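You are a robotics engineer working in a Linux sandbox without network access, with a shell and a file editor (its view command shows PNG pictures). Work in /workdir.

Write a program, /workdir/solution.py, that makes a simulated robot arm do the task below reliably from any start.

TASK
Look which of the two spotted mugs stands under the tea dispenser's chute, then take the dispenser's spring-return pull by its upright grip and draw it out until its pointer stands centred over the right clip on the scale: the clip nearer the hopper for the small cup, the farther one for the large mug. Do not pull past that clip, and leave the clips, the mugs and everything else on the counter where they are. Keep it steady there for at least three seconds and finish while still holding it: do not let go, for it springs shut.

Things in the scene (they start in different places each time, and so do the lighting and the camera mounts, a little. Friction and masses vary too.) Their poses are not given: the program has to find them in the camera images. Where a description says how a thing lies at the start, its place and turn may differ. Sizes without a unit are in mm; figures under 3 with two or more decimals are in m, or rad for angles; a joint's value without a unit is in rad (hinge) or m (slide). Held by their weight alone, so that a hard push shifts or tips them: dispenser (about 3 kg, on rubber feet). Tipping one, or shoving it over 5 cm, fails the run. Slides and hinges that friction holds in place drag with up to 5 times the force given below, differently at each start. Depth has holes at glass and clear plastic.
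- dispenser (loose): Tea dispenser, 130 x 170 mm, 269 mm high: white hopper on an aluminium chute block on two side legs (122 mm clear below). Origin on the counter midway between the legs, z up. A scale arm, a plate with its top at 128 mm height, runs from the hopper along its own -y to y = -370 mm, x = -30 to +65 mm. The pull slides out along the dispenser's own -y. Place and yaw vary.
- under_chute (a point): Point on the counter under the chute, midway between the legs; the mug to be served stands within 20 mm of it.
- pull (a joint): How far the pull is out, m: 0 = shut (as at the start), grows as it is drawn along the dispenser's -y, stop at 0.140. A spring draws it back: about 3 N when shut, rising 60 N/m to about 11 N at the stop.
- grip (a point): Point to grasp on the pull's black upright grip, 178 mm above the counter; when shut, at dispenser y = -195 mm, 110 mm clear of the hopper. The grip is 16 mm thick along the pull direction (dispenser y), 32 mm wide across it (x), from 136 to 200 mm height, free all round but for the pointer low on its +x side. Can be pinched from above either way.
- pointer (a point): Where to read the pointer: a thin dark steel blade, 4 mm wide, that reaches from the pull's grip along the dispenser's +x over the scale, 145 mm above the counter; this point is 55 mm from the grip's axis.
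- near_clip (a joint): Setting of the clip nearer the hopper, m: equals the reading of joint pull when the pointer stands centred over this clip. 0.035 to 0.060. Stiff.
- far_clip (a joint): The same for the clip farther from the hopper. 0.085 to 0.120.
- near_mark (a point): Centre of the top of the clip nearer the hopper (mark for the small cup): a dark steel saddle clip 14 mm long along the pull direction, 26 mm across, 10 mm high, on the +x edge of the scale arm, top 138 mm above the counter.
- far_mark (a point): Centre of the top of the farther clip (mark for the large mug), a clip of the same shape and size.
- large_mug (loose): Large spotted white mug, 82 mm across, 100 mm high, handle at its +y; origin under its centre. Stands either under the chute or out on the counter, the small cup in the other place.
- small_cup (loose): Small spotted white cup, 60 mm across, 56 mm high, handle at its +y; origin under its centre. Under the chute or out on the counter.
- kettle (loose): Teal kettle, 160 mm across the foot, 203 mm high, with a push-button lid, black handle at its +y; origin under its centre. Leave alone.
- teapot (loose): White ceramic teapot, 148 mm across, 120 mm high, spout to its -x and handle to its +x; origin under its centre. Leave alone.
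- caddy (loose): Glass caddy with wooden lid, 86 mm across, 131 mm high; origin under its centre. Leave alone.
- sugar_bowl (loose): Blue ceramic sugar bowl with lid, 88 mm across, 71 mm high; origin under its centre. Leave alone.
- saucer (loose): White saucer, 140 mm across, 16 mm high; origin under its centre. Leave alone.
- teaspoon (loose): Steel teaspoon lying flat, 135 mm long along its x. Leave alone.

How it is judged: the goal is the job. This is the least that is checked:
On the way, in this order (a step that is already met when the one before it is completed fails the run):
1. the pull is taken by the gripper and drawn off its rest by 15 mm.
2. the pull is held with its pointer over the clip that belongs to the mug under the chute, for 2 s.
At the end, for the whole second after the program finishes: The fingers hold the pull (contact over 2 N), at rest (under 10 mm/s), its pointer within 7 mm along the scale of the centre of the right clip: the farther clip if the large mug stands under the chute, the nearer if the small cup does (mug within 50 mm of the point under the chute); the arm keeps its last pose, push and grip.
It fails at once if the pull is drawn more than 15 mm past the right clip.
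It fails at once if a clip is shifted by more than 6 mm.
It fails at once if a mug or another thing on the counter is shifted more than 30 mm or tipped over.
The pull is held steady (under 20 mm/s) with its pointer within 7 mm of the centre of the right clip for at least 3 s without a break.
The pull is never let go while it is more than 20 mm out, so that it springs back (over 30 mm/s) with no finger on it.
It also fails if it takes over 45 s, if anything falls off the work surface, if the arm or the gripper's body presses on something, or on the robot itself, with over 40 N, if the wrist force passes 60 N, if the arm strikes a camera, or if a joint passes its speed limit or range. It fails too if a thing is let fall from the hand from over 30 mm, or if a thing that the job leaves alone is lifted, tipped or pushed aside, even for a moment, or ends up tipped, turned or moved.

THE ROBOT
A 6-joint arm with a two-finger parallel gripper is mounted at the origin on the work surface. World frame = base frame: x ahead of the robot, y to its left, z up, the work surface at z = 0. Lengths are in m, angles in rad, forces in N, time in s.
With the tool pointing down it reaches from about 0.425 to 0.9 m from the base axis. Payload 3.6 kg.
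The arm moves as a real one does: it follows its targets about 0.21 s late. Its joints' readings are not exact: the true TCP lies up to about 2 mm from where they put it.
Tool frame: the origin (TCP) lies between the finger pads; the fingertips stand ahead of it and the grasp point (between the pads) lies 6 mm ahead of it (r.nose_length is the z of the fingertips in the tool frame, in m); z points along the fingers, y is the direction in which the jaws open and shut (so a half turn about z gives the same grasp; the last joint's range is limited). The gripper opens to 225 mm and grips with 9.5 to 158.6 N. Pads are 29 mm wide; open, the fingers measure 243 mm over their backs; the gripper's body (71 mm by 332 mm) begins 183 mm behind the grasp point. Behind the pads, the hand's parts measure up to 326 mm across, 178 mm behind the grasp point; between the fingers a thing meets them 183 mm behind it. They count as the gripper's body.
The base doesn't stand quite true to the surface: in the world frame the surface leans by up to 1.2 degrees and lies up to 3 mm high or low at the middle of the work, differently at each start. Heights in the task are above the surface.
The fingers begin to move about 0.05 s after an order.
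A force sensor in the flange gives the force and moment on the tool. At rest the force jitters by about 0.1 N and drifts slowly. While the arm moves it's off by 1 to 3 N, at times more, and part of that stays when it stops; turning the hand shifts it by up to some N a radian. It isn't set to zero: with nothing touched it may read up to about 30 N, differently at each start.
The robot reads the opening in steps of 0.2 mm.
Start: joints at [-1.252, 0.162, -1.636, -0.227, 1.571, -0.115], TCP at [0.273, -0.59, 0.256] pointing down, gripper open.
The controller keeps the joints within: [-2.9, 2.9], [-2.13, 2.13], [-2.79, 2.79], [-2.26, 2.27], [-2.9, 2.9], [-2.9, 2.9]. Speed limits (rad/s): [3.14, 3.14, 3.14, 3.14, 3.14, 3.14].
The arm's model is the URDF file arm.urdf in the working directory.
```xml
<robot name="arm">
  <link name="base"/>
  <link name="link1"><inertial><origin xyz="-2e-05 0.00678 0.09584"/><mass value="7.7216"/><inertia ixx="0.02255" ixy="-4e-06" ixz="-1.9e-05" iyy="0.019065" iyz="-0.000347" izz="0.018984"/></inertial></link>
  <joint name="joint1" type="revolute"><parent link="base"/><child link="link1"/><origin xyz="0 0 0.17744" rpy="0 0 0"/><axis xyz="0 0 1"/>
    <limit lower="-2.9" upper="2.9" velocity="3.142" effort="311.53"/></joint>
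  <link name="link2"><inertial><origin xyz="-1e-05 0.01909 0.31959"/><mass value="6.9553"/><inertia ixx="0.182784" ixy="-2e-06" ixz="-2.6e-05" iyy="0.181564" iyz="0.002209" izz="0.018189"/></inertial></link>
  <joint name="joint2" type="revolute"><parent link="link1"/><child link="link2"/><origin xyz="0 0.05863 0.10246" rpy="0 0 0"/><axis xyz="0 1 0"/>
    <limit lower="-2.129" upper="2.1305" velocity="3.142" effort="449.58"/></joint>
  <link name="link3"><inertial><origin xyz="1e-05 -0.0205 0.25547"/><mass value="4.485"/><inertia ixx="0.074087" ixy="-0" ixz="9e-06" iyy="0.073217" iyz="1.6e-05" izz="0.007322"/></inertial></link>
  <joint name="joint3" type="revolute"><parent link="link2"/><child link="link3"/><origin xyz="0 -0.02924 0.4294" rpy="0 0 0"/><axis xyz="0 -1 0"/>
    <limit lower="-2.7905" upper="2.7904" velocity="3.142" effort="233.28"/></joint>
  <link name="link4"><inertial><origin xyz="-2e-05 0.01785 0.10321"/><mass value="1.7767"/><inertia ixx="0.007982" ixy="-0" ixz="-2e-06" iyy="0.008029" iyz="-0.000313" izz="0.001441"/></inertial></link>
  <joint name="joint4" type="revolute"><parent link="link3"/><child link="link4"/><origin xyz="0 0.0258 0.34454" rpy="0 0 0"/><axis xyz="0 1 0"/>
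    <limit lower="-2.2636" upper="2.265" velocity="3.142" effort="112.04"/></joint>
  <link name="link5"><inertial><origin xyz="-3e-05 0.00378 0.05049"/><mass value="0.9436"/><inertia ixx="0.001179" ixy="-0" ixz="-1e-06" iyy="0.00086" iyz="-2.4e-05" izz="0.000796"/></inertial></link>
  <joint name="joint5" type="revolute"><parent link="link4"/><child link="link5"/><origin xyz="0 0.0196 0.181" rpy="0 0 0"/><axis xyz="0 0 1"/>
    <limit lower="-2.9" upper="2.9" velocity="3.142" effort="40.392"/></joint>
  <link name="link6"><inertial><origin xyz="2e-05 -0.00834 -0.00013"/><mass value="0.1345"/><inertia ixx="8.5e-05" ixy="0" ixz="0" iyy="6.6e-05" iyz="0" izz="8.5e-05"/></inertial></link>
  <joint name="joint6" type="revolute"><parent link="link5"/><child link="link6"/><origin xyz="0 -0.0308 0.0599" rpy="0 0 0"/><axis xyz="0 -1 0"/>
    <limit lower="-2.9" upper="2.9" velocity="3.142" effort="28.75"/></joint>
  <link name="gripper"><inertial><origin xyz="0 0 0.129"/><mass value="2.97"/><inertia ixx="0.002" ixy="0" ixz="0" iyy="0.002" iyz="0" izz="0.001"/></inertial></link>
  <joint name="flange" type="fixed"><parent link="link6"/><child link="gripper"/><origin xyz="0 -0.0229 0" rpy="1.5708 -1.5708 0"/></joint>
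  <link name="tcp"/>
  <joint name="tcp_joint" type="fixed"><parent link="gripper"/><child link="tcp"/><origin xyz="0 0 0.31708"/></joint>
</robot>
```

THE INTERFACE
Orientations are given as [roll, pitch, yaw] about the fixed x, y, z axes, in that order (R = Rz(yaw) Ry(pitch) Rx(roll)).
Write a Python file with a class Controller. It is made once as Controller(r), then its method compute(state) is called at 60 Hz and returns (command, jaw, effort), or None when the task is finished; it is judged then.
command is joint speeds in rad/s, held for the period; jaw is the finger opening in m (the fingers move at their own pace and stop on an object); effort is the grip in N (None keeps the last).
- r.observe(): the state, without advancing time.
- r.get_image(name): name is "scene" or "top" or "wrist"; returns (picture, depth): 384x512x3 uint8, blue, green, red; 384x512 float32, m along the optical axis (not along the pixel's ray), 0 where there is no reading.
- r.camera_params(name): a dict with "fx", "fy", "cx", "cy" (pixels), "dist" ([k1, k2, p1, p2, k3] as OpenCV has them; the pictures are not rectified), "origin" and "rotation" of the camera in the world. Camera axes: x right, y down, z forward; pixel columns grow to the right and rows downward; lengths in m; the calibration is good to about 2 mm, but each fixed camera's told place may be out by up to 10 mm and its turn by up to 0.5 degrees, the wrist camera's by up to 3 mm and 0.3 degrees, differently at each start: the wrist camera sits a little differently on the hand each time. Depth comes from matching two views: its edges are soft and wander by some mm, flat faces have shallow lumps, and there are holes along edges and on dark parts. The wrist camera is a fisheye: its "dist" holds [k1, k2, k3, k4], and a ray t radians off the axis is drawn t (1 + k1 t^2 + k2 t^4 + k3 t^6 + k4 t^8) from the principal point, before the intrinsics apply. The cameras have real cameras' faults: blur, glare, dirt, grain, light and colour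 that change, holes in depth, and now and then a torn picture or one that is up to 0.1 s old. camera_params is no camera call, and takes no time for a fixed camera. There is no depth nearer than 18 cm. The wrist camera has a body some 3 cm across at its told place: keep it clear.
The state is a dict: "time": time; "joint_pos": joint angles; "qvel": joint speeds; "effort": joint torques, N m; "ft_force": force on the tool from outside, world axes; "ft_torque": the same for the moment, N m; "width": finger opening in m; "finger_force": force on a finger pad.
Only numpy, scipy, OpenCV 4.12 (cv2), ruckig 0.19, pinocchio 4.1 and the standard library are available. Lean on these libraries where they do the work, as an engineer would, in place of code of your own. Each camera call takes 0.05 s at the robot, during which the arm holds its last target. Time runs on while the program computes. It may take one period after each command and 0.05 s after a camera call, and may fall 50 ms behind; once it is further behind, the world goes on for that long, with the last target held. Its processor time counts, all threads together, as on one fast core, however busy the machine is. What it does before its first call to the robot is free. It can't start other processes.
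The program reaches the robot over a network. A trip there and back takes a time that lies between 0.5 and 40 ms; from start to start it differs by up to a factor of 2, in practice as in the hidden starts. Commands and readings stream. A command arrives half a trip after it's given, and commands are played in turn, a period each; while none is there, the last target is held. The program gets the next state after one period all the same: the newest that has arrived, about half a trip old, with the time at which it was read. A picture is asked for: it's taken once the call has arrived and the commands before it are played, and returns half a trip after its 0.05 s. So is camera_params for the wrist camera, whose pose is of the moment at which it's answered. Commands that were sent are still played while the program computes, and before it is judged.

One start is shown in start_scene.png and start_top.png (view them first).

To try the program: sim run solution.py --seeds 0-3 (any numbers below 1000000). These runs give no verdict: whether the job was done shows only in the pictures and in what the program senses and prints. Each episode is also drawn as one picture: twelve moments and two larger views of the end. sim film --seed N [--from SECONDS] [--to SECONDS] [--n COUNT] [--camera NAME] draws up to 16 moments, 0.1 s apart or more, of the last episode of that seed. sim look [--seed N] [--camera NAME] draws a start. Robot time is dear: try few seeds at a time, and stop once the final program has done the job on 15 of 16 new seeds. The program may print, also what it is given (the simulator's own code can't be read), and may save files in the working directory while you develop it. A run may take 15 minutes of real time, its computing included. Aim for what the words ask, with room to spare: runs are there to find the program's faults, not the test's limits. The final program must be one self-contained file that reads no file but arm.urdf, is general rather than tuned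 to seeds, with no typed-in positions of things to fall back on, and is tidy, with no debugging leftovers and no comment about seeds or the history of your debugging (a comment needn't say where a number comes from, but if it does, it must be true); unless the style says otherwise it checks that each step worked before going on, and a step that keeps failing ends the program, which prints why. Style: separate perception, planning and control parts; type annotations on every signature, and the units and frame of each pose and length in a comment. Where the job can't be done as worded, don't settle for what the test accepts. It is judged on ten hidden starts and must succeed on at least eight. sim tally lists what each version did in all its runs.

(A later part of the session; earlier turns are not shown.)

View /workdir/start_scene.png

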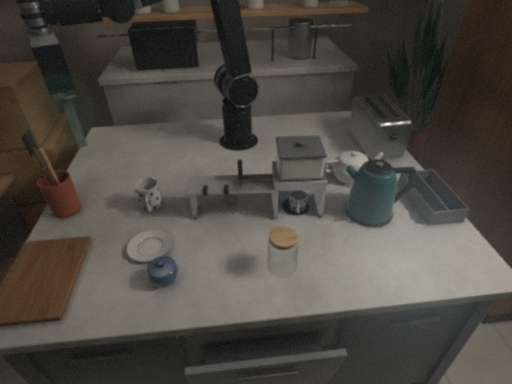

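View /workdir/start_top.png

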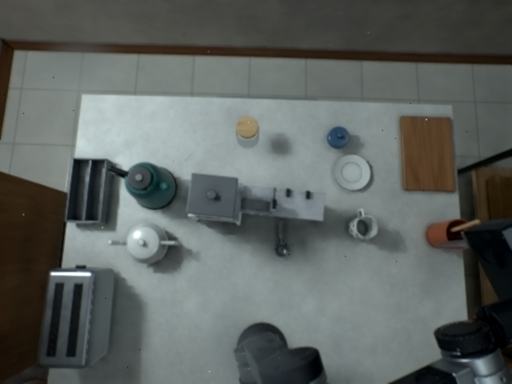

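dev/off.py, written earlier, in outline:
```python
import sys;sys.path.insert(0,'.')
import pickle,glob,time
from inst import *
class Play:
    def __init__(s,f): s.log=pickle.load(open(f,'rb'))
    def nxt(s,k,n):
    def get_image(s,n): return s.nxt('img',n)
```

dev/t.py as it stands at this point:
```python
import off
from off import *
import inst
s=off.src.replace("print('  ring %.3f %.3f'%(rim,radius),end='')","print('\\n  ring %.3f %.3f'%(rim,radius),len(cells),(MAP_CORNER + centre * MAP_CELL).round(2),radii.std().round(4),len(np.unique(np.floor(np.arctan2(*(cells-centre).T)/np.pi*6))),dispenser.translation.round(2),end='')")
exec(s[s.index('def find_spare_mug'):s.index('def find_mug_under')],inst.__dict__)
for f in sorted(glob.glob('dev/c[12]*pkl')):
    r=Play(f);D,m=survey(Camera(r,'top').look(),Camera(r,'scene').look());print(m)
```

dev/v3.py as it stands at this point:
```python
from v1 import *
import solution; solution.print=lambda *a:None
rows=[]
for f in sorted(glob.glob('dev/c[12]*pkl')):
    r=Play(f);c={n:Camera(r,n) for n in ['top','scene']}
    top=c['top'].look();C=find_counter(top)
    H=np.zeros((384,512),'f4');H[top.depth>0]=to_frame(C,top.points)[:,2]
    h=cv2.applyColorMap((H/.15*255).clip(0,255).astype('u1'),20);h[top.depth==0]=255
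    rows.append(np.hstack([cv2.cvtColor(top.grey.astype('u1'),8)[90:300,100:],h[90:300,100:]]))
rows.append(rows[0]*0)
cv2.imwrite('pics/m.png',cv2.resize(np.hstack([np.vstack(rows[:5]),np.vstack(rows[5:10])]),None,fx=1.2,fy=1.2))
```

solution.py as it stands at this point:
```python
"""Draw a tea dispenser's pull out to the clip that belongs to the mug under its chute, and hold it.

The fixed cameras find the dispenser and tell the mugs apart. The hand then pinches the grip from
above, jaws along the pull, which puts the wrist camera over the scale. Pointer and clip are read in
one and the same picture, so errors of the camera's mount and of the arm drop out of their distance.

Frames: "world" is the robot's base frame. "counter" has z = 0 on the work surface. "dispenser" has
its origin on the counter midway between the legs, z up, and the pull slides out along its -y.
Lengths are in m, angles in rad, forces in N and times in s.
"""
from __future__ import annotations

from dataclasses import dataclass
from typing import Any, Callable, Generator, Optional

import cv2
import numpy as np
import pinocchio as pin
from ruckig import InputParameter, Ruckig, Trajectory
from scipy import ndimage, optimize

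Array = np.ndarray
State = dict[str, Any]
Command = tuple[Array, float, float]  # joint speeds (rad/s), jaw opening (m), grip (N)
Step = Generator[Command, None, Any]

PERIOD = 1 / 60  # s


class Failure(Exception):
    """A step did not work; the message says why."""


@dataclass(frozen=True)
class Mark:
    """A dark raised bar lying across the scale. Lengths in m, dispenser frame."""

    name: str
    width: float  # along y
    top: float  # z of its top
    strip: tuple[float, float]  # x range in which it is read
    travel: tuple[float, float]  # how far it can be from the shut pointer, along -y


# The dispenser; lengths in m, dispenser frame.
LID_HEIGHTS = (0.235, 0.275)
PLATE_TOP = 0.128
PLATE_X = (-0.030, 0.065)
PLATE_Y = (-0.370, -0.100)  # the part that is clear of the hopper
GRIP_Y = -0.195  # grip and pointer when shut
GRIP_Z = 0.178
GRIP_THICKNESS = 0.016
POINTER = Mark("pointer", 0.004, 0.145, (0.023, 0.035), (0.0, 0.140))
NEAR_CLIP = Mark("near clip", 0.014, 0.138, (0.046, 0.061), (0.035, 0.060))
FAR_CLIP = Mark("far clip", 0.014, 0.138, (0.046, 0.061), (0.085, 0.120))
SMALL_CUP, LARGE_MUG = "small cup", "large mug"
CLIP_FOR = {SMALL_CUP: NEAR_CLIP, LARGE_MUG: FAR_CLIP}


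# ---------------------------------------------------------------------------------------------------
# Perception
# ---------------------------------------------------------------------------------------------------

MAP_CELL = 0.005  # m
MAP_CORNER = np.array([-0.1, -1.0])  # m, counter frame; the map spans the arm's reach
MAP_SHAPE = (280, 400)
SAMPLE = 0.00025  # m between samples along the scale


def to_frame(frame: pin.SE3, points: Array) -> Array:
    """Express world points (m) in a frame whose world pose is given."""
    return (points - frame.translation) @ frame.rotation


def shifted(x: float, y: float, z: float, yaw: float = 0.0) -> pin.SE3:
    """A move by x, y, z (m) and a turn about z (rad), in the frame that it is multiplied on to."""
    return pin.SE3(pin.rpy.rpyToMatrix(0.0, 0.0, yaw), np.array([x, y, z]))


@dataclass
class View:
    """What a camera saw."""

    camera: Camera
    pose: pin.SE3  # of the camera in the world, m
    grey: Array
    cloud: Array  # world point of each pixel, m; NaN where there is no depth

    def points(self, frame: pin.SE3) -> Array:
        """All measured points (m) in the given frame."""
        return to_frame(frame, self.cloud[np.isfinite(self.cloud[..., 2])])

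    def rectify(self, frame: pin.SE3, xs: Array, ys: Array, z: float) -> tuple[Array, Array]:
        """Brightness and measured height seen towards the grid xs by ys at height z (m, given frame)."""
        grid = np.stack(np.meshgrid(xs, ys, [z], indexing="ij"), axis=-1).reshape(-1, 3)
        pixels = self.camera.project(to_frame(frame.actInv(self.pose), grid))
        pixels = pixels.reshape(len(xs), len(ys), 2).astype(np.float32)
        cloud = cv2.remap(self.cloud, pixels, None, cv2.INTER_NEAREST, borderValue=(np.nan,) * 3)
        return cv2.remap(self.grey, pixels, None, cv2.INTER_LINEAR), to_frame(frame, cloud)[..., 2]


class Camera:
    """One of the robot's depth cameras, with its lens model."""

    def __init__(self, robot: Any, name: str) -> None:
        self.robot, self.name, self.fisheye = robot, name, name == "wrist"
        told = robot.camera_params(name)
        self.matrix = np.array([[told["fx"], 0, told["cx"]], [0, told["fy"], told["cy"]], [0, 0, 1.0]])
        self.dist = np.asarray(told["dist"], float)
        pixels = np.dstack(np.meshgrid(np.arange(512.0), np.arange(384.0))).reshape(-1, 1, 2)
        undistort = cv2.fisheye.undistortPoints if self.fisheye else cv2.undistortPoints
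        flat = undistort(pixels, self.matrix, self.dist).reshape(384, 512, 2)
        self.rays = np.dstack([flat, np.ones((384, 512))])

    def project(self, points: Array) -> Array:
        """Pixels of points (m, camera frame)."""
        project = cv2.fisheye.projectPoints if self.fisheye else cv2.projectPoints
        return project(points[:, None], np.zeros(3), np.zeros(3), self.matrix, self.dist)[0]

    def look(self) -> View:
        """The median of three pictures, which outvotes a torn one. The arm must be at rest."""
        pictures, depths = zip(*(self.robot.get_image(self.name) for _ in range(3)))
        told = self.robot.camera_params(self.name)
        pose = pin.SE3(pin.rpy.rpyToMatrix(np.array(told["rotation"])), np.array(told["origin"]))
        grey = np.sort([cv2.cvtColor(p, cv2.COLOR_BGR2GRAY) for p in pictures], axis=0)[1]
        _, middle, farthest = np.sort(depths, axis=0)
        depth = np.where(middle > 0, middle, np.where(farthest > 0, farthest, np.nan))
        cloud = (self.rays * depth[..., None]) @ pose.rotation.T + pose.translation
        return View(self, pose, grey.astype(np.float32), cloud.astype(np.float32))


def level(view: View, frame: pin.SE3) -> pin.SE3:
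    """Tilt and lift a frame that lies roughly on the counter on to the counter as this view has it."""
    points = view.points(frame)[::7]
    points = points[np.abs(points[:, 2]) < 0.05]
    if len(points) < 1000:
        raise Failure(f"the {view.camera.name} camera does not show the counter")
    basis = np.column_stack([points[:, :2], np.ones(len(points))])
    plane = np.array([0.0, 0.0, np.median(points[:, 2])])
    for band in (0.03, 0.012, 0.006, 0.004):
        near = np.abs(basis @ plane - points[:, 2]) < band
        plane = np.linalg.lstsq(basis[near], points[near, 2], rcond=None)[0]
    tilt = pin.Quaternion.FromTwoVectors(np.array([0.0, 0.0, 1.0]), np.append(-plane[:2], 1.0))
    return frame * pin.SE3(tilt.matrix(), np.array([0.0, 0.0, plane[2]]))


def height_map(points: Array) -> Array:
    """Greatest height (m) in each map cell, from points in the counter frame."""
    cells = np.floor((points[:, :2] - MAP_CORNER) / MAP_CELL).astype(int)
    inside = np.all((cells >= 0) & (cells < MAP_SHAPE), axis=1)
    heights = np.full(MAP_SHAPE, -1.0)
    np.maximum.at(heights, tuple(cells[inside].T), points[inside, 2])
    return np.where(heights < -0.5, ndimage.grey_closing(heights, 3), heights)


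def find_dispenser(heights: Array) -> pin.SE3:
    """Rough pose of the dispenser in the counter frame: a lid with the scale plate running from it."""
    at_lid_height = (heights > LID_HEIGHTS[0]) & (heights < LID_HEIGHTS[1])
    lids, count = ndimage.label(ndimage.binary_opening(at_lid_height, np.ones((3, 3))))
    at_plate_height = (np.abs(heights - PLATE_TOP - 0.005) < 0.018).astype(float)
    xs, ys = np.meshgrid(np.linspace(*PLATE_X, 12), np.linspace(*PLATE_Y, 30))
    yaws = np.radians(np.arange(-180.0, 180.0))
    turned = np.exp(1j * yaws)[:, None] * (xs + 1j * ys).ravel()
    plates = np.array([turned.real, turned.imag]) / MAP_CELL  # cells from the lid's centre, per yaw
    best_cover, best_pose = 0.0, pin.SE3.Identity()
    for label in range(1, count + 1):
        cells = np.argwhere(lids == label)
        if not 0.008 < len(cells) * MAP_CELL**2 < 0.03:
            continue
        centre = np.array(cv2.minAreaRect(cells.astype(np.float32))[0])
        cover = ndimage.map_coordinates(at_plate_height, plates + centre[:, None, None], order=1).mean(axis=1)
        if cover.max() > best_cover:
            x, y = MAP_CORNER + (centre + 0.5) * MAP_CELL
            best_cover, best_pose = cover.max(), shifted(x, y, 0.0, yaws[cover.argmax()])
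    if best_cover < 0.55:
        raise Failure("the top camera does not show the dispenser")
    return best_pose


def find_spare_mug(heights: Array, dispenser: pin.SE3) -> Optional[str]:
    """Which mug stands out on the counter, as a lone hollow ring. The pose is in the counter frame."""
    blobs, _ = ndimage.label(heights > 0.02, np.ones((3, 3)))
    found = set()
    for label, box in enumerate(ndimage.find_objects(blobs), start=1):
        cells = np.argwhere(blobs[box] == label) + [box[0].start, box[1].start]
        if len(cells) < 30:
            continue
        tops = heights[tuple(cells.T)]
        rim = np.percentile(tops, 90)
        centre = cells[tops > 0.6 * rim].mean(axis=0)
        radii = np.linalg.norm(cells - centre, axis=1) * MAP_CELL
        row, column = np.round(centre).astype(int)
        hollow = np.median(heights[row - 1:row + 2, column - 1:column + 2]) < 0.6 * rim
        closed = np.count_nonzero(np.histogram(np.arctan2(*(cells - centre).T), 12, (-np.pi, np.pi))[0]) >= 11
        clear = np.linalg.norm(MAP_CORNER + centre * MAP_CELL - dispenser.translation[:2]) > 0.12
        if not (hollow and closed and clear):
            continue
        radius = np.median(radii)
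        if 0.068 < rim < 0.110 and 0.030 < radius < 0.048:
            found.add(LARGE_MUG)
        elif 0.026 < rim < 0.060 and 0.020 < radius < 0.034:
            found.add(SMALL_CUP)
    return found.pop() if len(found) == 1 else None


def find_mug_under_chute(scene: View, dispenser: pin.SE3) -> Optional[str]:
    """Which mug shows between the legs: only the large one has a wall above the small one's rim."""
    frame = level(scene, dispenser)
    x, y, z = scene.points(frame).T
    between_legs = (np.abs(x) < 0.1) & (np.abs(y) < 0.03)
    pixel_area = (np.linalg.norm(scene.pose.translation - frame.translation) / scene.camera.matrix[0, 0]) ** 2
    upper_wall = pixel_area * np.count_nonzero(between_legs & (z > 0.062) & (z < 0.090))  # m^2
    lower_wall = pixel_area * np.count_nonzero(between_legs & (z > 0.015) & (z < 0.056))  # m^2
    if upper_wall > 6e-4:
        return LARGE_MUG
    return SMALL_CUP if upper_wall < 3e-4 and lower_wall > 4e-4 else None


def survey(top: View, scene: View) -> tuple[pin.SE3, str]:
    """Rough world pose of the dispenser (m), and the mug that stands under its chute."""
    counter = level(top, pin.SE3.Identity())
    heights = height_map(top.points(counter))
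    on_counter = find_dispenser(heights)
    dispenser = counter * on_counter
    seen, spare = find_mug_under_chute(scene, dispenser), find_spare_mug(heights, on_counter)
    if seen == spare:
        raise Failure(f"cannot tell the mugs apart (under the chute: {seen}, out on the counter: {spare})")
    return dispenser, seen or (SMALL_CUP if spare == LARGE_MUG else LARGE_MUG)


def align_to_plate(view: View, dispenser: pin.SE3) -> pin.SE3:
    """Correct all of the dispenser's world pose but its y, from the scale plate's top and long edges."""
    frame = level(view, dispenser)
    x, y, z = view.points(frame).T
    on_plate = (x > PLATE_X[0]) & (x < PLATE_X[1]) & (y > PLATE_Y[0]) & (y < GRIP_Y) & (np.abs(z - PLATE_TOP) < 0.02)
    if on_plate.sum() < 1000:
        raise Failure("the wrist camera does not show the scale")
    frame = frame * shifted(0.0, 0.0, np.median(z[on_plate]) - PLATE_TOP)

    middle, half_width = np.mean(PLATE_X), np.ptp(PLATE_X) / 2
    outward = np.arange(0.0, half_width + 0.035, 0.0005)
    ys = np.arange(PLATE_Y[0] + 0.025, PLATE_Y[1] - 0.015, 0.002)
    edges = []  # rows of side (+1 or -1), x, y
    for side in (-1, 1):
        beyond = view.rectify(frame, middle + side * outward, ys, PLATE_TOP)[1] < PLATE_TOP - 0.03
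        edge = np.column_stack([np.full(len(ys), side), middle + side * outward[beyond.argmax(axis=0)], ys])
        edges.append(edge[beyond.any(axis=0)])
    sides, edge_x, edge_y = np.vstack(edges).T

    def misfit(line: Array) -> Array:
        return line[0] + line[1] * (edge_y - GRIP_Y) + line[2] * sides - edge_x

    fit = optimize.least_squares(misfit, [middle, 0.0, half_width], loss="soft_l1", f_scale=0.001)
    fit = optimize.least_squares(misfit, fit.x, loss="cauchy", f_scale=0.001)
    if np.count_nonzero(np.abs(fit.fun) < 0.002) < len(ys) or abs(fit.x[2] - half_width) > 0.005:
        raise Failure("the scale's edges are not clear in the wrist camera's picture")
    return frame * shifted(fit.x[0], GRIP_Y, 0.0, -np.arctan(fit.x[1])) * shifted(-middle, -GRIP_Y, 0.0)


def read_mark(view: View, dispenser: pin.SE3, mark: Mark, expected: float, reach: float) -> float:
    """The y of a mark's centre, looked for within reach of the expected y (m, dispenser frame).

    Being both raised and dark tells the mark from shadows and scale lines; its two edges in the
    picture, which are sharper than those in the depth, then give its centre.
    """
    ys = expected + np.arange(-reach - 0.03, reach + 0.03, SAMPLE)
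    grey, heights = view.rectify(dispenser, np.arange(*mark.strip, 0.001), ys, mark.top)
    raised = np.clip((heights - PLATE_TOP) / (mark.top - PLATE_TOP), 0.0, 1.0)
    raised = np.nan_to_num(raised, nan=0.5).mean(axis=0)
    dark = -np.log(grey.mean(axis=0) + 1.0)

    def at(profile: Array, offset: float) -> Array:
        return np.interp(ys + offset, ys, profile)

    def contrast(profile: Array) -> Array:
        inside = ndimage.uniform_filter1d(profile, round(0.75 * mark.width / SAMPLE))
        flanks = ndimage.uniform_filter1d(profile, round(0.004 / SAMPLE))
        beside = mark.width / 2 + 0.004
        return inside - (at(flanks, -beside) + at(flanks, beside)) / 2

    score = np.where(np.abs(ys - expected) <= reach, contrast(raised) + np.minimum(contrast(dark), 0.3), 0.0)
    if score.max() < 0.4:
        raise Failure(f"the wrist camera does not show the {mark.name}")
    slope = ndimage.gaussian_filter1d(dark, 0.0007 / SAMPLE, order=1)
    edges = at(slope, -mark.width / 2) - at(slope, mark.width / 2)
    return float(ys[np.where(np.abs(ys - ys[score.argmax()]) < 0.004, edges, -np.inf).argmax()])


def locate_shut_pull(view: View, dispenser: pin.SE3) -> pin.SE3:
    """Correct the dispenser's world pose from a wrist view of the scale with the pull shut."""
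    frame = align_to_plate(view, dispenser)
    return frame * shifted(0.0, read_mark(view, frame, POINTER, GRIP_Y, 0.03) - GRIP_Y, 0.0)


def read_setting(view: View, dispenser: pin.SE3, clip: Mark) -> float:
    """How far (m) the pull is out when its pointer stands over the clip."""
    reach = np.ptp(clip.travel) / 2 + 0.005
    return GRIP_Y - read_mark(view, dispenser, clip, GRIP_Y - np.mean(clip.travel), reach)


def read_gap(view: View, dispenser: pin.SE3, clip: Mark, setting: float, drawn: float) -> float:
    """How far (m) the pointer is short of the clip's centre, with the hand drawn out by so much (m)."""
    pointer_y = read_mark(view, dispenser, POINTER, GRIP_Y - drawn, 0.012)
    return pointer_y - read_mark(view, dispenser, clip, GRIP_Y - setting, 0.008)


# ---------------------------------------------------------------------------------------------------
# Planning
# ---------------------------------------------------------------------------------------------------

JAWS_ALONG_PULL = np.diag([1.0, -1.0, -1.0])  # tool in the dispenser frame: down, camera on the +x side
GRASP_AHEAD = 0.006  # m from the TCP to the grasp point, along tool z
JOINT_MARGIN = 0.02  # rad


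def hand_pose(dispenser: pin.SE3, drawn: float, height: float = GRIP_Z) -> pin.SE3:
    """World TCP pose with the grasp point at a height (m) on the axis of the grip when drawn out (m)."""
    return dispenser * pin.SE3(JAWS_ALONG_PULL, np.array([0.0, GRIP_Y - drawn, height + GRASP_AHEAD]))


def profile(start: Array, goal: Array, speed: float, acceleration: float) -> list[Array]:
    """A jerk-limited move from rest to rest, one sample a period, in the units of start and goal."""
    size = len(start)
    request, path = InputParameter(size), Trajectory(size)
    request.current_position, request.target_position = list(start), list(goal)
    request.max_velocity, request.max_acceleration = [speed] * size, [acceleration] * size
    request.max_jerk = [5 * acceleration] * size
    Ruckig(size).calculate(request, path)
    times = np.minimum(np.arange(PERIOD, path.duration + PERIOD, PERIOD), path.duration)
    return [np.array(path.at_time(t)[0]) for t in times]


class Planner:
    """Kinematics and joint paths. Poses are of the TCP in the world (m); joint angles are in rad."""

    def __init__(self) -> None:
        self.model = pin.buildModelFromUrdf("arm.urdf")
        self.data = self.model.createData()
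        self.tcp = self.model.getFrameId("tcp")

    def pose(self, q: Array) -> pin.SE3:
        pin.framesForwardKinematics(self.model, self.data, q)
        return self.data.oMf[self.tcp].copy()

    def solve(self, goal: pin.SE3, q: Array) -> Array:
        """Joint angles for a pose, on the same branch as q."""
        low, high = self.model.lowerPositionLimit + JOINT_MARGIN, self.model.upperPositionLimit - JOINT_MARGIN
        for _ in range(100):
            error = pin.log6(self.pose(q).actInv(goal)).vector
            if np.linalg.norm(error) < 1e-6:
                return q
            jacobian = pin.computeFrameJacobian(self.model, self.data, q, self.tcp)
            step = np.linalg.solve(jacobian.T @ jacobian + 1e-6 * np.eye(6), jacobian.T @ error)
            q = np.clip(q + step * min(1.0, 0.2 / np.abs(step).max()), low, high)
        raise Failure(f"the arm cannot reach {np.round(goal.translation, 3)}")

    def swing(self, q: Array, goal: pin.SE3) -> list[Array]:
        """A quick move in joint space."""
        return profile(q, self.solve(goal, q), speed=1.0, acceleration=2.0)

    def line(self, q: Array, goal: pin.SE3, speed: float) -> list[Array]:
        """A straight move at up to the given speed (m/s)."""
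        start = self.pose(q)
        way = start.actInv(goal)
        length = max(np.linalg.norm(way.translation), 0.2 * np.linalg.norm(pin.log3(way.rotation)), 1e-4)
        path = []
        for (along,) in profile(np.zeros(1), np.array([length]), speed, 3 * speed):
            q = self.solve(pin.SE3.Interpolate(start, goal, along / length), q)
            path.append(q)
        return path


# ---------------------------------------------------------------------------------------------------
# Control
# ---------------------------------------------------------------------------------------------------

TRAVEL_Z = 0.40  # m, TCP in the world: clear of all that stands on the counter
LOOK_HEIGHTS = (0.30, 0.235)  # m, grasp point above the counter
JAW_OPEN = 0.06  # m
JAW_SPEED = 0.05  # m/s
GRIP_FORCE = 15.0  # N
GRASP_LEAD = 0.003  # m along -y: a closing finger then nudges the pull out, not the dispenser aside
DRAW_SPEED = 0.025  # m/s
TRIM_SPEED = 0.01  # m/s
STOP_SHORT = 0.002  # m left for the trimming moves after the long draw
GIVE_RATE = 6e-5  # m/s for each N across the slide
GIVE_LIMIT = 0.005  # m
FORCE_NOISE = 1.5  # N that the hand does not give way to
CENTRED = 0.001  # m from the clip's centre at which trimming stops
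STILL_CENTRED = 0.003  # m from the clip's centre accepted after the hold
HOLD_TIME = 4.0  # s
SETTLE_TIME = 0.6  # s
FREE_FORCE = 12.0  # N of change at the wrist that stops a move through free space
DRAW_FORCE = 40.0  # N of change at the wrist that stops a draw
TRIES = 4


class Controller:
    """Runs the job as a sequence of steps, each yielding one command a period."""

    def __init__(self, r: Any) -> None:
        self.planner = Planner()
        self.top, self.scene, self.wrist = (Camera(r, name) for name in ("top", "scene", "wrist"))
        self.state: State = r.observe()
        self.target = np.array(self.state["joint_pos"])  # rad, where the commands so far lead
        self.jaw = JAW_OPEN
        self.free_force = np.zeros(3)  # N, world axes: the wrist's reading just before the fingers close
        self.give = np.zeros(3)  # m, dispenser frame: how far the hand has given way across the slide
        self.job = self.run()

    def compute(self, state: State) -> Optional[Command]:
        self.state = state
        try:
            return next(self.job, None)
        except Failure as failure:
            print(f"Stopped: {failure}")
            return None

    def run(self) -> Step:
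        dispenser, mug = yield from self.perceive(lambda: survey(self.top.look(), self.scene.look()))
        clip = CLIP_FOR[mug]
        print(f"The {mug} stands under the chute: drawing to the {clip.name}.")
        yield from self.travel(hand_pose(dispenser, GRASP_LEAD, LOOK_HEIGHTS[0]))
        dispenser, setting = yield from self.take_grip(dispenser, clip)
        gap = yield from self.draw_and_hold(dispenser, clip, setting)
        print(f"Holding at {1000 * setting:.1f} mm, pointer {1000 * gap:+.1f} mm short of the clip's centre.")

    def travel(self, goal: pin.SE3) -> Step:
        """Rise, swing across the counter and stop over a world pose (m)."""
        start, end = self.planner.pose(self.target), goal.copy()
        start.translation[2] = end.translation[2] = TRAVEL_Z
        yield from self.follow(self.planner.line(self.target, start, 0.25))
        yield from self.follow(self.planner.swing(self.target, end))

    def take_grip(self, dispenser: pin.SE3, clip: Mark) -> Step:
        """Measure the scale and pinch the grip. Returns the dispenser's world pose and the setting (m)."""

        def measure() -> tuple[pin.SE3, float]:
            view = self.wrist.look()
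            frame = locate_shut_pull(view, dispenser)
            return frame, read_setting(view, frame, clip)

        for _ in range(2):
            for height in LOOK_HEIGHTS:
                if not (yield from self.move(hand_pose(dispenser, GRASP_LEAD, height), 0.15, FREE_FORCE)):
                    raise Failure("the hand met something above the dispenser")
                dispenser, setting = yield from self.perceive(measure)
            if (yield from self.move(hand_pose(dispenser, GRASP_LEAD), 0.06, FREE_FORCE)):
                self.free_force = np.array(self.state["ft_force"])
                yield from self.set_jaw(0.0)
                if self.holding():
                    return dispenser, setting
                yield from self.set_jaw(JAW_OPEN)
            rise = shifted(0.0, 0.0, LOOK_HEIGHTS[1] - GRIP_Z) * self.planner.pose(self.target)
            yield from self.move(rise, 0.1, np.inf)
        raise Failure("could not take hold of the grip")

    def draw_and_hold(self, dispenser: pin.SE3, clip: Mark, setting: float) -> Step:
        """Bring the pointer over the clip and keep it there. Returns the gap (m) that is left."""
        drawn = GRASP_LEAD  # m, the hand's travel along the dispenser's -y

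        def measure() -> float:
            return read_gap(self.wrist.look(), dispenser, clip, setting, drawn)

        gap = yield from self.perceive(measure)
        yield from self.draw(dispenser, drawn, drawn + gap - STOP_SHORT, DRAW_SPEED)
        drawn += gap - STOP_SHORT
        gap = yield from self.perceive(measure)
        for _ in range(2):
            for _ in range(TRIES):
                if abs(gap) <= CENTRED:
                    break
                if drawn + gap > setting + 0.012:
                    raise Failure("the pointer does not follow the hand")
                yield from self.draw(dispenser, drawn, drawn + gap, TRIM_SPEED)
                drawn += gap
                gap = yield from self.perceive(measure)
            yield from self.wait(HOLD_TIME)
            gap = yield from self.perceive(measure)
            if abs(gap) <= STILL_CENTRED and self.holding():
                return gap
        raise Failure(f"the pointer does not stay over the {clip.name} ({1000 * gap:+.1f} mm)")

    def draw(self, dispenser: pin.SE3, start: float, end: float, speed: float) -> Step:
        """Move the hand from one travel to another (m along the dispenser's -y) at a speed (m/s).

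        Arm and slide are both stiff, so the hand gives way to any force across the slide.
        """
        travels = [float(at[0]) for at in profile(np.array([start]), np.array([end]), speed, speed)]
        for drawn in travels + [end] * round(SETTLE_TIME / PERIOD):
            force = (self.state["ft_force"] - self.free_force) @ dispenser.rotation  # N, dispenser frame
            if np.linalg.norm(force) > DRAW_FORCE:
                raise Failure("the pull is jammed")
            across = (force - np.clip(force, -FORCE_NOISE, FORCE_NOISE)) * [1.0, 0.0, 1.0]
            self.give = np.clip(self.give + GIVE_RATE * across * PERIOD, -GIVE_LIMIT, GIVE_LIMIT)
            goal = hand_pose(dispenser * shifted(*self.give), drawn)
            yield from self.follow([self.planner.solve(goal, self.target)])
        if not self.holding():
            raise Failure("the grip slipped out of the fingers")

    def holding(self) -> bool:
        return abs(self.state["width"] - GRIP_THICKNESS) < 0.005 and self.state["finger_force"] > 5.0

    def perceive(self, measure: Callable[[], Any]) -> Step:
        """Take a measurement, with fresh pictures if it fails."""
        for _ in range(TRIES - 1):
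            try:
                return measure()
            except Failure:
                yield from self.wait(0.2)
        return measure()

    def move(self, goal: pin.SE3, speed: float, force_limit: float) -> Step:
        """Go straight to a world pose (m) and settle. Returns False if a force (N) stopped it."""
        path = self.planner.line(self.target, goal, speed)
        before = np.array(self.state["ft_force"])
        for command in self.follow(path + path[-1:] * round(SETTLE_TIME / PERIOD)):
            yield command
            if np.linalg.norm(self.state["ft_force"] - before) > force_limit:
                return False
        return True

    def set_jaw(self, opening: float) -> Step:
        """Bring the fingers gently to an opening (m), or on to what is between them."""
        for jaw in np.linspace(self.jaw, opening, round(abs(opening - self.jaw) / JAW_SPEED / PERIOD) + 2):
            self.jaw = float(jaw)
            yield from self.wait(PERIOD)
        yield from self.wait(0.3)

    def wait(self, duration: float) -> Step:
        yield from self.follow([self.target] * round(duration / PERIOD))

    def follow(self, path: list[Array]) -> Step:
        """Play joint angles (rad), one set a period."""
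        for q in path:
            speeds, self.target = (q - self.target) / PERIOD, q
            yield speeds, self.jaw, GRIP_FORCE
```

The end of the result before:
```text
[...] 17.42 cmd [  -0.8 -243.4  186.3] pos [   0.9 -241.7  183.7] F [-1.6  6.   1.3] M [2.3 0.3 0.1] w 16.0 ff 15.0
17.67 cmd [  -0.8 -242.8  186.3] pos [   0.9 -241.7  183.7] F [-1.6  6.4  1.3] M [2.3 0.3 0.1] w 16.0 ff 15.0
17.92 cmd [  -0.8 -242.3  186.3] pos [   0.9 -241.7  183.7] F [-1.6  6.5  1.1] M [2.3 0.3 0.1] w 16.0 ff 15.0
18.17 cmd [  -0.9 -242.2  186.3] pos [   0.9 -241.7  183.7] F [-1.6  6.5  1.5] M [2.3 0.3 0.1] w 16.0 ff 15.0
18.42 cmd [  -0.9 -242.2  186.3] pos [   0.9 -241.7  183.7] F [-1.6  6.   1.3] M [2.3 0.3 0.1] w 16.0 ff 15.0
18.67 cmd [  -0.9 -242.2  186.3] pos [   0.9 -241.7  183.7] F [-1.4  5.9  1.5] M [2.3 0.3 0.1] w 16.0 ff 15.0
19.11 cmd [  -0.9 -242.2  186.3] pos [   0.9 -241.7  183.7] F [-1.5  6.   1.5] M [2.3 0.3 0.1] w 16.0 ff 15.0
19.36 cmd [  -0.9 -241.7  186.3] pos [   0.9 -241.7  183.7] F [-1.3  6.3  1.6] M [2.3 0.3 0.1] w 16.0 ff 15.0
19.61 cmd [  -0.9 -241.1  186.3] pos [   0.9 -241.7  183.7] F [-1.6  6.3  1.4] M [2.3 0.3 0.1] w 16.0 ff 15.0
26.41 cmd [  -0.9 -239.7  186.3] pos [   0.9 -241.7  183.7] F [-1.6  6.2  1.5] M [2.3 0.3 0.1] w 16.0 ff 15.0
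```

```bash
cd /workdir; python - <<'E'
s=open('solution.py').read()
s=s.replace("GIVE_RATE = 6e-5","GIVE_RATE = 1.8e-4").replace("GIVE_LIMIT = 0.005","GIVE_LIMIT = 0.008").replace("TRIM_SPEED = 0.01 ","TRIM_SPEED = 0.015 ")
s=s.replace("CENTRED = 0.001  #","TRIM_SHARE = 0.75  # of the gap closed by one trimming move, so that it stays on the near side\nCENTRED = 0.0012  #")
s=s.replace('''                if drawn + gap > setting + 0.012:
                    raise Failure("the pointer does not follow the hand")
                yield from self.draw(dispenser, drawn, drawn + gap, TRIM_SPEED)
                drawn += gap
''','''                start, drawn = drawn, drawn + TRIM_SHARE * gap
                if drawn > setting + 0.012:
                    raise Failure("the pointer does not follow the hand")
                yield from self.draw(dispenser, start, drawn, TRIM_SPEED)
''')
s=s.replace('''        yield from self.draw(dispenser, drawn, drawn + gap - STOP_SHORT, DRAW_SPEED)
        drawn += gap - STOP_SHORT
''','''        start, drawn = drawn, drawn + gap - STOP_SHORT
        yield from self.draw(dispenser, start, drawn, DRAW_SPEED)
''')
s=s.replace("GRIP_Y - drawn, 0.012)","GRIP_Y - drawn, 0.015)")
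open('solution.py','w').write(s)
E
cat > dev/post.py <<'E'
import off,inst,io,contextlib,os
from off import *
tiles=[]
fs=sorted(glob.glob('dev/r_*pkl'))
trs=sorted(glob.glob('dev/tr_*pkl'))
for f in fs:
    r=Play(f); buf=io.StringIO()
    with contextlib.redirect_stdout(buf):
        c={n:Camera(r,n) for n in ('top','scene','wrist')}
        D,m=survey(c['top'].look(),c['scene'].look());print()
        vs=[]
        while any(e[:2]==('img','wrist') for e in r.log): vs.append(c['wrist'].look())
        for v in vs[:2]: D=locate_shut_pull(v,D)
        clip=CLIP_FOR[m];st=read_setting(vs[1],D,clip)
        y=[read_mark(v,D,clip,GRIP_Y-st,.008) for v in (vs[2],vs[-1])]
        read_mark(vs[-1],D,POINTER,GRIP_Y-st,.012)
        E=[D.actInv(align_to_plate(v,D)) for v in (vs[2],vs[-1])]
    L=buf.getvalue().split('\n')
    sc=min(float(l.split('score ')[1].split()[0]) for l in L if 'score' in l)
    ed=min(int(l.split()[-2]) for l in L if 'edges' in l)
    t=min(trs,key=lambda g:abs(int(g[7:-4])-int(f[6:-4])));tr,_=pickle.load(open(t,'rb'))
    i0=next(i for i,(s,_) in enumerate(tr) if s['width']<.055);F=np.array([s['ft_force']-tr[i0][0]['ft_force'] for s,_ in tr[i0:]])@D.rotation
    print(len(tiles),L[0],m,'minscore',sc,'edges',ed,'clip moved %.1f'%((y[1]-y[0])*1e3),'dx %.1f'%(1e3*(E[1].act(GRIP_Y*np.array([0,1,0.]))-E[0].act(GRIP_Y*np.array([0,1,0.])))[0]),'Fmin',F.min(0).round(),'Fmax',F.max(0).round(),'end',F[-1].round())
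    g,_=vs[-1].rectify(D,np.arange(-.03,.08,.0005),np.arange(-.35,-.18,.0005),.141)
    g=cv2.normalize(g,None,0,255,cv2.NORM_MINMAX).astype('u1');cv2.putText(g,f'{len(tiles)} {m}',(5,18),0,.55,255,1);tiles.append(g)
while len(tiles)%4: tiles.append(tiles[0]*0)
cv2.imwrite('pics/m.png',np.vstack([np.hstack(tiles[i:i+4]) for i in range(0,len(tiles),4)]))
E
mkdir -p dev/old; mv dev/r_* dev/tr_* dev/old; cat solution.py dev/wrap.py > dev/run2.py; sim run dev/run2.py --seeds 0-2,7 || sim run dev/run2.py --seeds 4-7; python dev/post.py
```

View /workdir/pics/m.png

```text
seed 0: ran (21.8 s, 0.29 s of it while the program computed)
  peaks (forces smoothed over 0.04 s; joint_speed as a share of its limit): {'wrist_N': 29.16, 'joint_speed': 0.32}
  printed:
    The small cup stands under the chute: drawing to the near clip.
    drawn 3.0 gap 31.00
    drawn 32.0 gap 3.50
    drawn 34.6 gap 1.13
    drawn 34.6 gap 1.13
    Holding at 35.0 mm, pointer +1.1 mm short of the clip's centre.
seed 1: ran (22.63 s, 0.25 s of it while the program computed)
  peaks (forces smoothed over 0.04 s; joint_speed as a share of its limit): {'wrist_N': 21.71, 'joint_speed': 0.32}
  printed:
    The small cup stands under the chute: drawing to the near clip.
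    drawn 3.0 gap 52.25
    drawn 53.2 gap 3.75
    drawn 56.1 gap 1.19
    drawn 56.1 gap 1.44
    Holding at 54.0 mm, pointer +1.4 mm short of the clip's centre.
seed 2: ran (22.07 s, 0.24 s of it while the program computed)
  peaks (forces smoothed over 0.04 s; joint_speed as a share of its limit): {'wrist_N': 28.06, 'joint_speed': 0.32}
  printed:
    The small cup stands under the chute: drawing to the near clip.
    drawn 3.0 gap 47.25
    drawn 48.2 gap 2.50
    drawn 50.1 gap 0.87
    drawn 50.1 gap 0.87
    Holding at 52.2 mm, pointer +0.9 mm short of the clip's centre.
seed 7: ran (22.44 s, 0.33 s of it while the program computed)
  peaks (forces smoothed over 0.04 s; joint_speed as a share of its limit): {'wrist_N': 29.28, 'joint_speed': 0.32}
  printed:
    The small cup stands under the chute: drawing to the near clip.
    drawn 3.0 gap 42.50
    drawn 43.5 gap 5.75
    drawn 47.8 gap -0.06
    drawn 47.8 gap -0.06
    Holding at 45.5 mm, pointer -0.1 mm short of the clip's centre.
seed 0 drawn, picture: /workdir/pics/film_21_0.png
seed 1 drawn, picture: /workdir/pics/film_21_1.png
seed 2 drawn, picture: /workdir/pics/film_21_2.png
seed 7 drawn, picture: /workdir/pics/film_21_7.png
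4 run
0 cover 0.80  walls cm2 1.5 9.0  ring 0.081 0.040 small cup minscore 1.03 edges 170 clip moved 0.0 dx -0.2 Fmin [-12.  -0.  -2.] Fmax [ 2.  7. 26.] end [ 2.  6. -2.]
1 cover 0.82  walls cm2 0.7 44.0  ring 0.079 0.040 small cup minscore 1.06 edges 163 clip moved -0.3 dx -0.7 Fmin [-17.  -1. -10.] Fmax [ 5.  6. 24.] end [-1.  6. -1.]
2 cover 0.83  walls cm2 0.4 26.3  ring 0.160 0.036  ring 0.083 0.043 small cup minscore 1.1 edges 165 clip moved -0.8 dx -0.6 Fmin [-1. -0. -1.] Fmax [ 7.  8. 21.] end [1. 7. 2.]
3 cover 0.82  walls cm2 1.3 28.0  ring 0.082 0.041 small cup minscore 1.09 edges 170 clip moved 0.0 dx -0.4 Fmin [-16.  -1.  -5.] Fmax [ 2.  8. 23.] end [ 2.  7. -4.]
```

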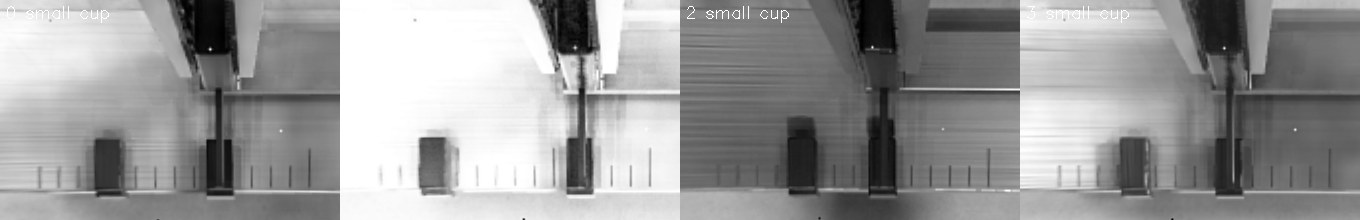

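```bash
cd /workdir; python - <<'E'
s=open('solution.py').read()
def rep(a,b):
    global s
    assert s.count(a)==1,a
    s=s.replace(a,b)
rep('''    if seen == spare:
        raise Failure(f"cannot tell the mugs apart (under the chute: {seen}, out on the counter: {spare})")
    return dispenser, seen or (SMALL_CUP if spare == LARGE_MUG else LARGE_MUG)
''','''    if spare == SMALL_CUP:  # decisive, since the chute block can hide the large mug's upper wall
        return dispenser, LARGE_MUG
    if seen == spare:
        raise Failure(f"cannot tell the mugs apart (under the chute: {seen}, out on the counter: {spare})")
    return dispenser, seen or SMALL_CUP
''')
rep("hollow = np.median(heights[row - 1:row + 2, column - 1:column + 2]) < 0.6 * rim","hollow = -0.02 < heights[row, column] < 0.6 * rim")
rep('"""Greatest height (m) in each map cell, from points in the counter frame."""','"""Greatest height (m) in each map cell, or -1 if unseen, from points in the counter frame."""')
rep("best_cover < 0.55","best_cover < 0.45")
rep("if np.linalg.norm(force) > DRAW_FORCE:","if abs(force[1]) > JAM_FORCE or np.linalg.norm(force) > DRAW_FORCE:")
rep("DRAW_FORCE = 40.0  # N of change at the wrist that stops a draw","JAM_FORCE = 22.0  # N along the slide that stops a draw: twice the spring's most\nDRAW_FORCE = 48.0  # N in any direction that stops a draw")
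open('solution.py','w').write(s)
E
sed -i 's/best_cover < 0.55/best_cover < 0.45/g' dev/off.py; python dev/off.py | grep -e '->'
cat > dev/t.py <<'E'
from off import *
import io,contextlib
for f in sorted(glob.glob('dev/r_*pkl')):
    r=Play(f)
    with contextlib.redirect_stdout(io.StringIO()):
        c={n:Camera(r,n) for n in ('top','scene','wrist')};top=c['top'].look();D0,m=survey(top,c['scene'].look());v=c['wrist'].look();D=locate_shut_pull(v,D0)
    for nm,P in (('top',top.points(D0)),('wrist',v.points(D))):
        k=(abs(P[:,1])<.02)&(abs(P[:,0])<.13)&(P[:,2]>.035)&(P[:,2]<.06)
        print(f,nm,k.sum(),np.percentile(P[k,0],[5,50,95]).round(3) if k.any() else '')
E
python dev/t.py; sim run solution.py --seeds 100-107
```

```text
cover 0.81  walls cm2 1.8 27.3  ring 0.083 0.040 -> small cup 0.12
cover 0.83  walls cm2 0.4 26.3  ring 0.160 0.036  ring 0.083 0.043 -> small cup 0.11
cover 0.82  walls cm2 0.7 44.0  ring 0.079 0.040 -> small cup 0.11
cover 0.85  walls cm2 24.1 19.8  ring 0.042 0.028 -> large mug 0.11
cover 0.84  walls cm2 15.0 23.9  ring 0.043 0.028 -> large mug 0.11
cover 0.81  walls cm2 20.3 18.6  ring 0.749 0.069  ring 0.175 0.039  ring 0.041 0.029 -> large mug 0.11
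cover 0.80  walls cm2 0.6 8.4  ring 0.081 0.042 -> small cup 0.11
cover 0.78  walls cm2 0.4 25.6  ring 0.080 0.041 -> small cup 0.11
cover 0.82  walls cm2 14.4 19.0  ring 0.053 0.088  ring 0.040 0.028 -> large mug 0.11
dev/r_1799217679898.pkl top 9 [-0.086 -0.058  0.056]
dev/r_1799217679898.pkl wrist 7 [0.062 0.062 0.063]
dev/r_1799217680555.pkl top 6 [-0.065 -0.063  0.107]
dev/r_1799217680555.pkl wrist 161 [0.065 0.082 0.099]
dev/r_1799217680837.pkl top 6 [-0.054 -0.053 -0.051]
dev/r_1799217680837.pkl wrist 19 [0.061 0.063 0.063]
dev/r_1799217682005.pkl top 9 [-0.062 -0.058  0.118]
dev/r_1799217682005.pkl wrist 16 [0.058 0.059 0.06 ]
seed 100: ran (26.4 s, 0.17 s of it while the program computed)
  peaks (forces smoothed over 0.04 s; joint_speed as a share of its limit): {'wrist_N': 27.69, 'joint_speed': 0.32}
  printed:
    The large mug stands under the chute: drawing to the far clip.
    Holding at 103.5 mm, pointer +0.1 mm short of the clip's centre.
seed 101: ran (21.19 s, 0.13 s of it while the program computed)
  peaks (forces smoothed over 0.04 s; joint_speed as a share of its limit): {'wrist_N': 19.67, 'joint_speed': 0.32}
  printed:
    The small cup stands under the chute: drawing to the near clip.
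    Holding at 35.7 mm, pointer +0.4 mm short of the clip's centre.
seed 102: ran (23.64 s, 0.12 s of it while the program computed)
  peaks (forces smoothed over 0.04 s; joint_speed as a share of its limit): {'wrist_N': 25.08, 'joint_speed': 0.32}
  printed:
    The small cup stands under the chute: drawing to the near clip.
    Holding at 48.0 mm, pointer +0.3 mm short of the clip's centre.
seed 103: ran (26.06 s, 0.18 s of it while the program computed)
  peaks (forces smoothed over 0.04 s; joint_speed as a share of its limit): {'wrist_N': 21.83, 'joint_speed': 0.32}
  printed:
    The large mug stands under the chute: drawing to the far clip.
    Holding at 93.7 mm, pointer +0.6 mm short of the clip's centre.
seed 104: ran (25.83 s, 0.17 s of it while the program computed)
  peaks (forces smoothed over 0.04 s; joint_speed as a share of its limit): {'wrist_N': 28.03, 'joint_speed': 0.32}
  printed:
    The large mug stands under the chute: drawing to the far clip.
    Holding at 90.7 mm, pointer +0.3 mm short of the clip's centre.
seed 105: ran (21.48 s, 0.13 s of it while the program computed)
  peaks (forces smoothed over 0.04 s; joint_speed as a share of its limit): {'wrist_N': 25.22, 'joint_speed': 0.32}
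  printed:
    The small cup stands under the chute: drawing to the near clip.
    Holding at 41.5 mm, pointer +0.3 mm short of the clip's centre.
seed 106: ran (23.99 s, 0.12 s of it while the program computed)
  peaks (forces smoothed over 0.04 s; joint_speed as a share of its limit): {'wrist_N': 20.78, 'joint_speed': 0.32}
  printed:
    The large mug stands under the chute: drawing to the far clip.
    Holding at 95.0 mm, pointer +1.1 mm short of the clip's centre.
seed 107: ran (21.64 s, 0.13 s of it while the program computed)
  peaks (forces smoothed over 0.04 s; joint_speed as a share of its limit): {'wrist_N': 20.85, 'joint_speed': 0.32}
  printed:
    The small cup stands under the chute: drawing to the near clip.
    Holding at 37.2 mm, pointer +0.4 mm short of the clip's centre.
seed 100 drawn, picture: /workdir/pics/film_29_100.png
seed 101 drawn, picture: /workdir/pics/film_29_101.png
seed 102 drawn, picture: /workdir/pics/film_29_102.png
seed 103 drawn, picture: /workdir/pics/film_29_103.png
seed 104 drawn, picture: /workdir/pics/film_29_104.png
seed 105 drawn, picture: /workdir/pics/film_29_105.png
seed 106 drawn, picture: /workdir/pics/film_29_106.png
seed 107 drawn, picture: /workdir/pics/film_29_107.png
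8 run
```

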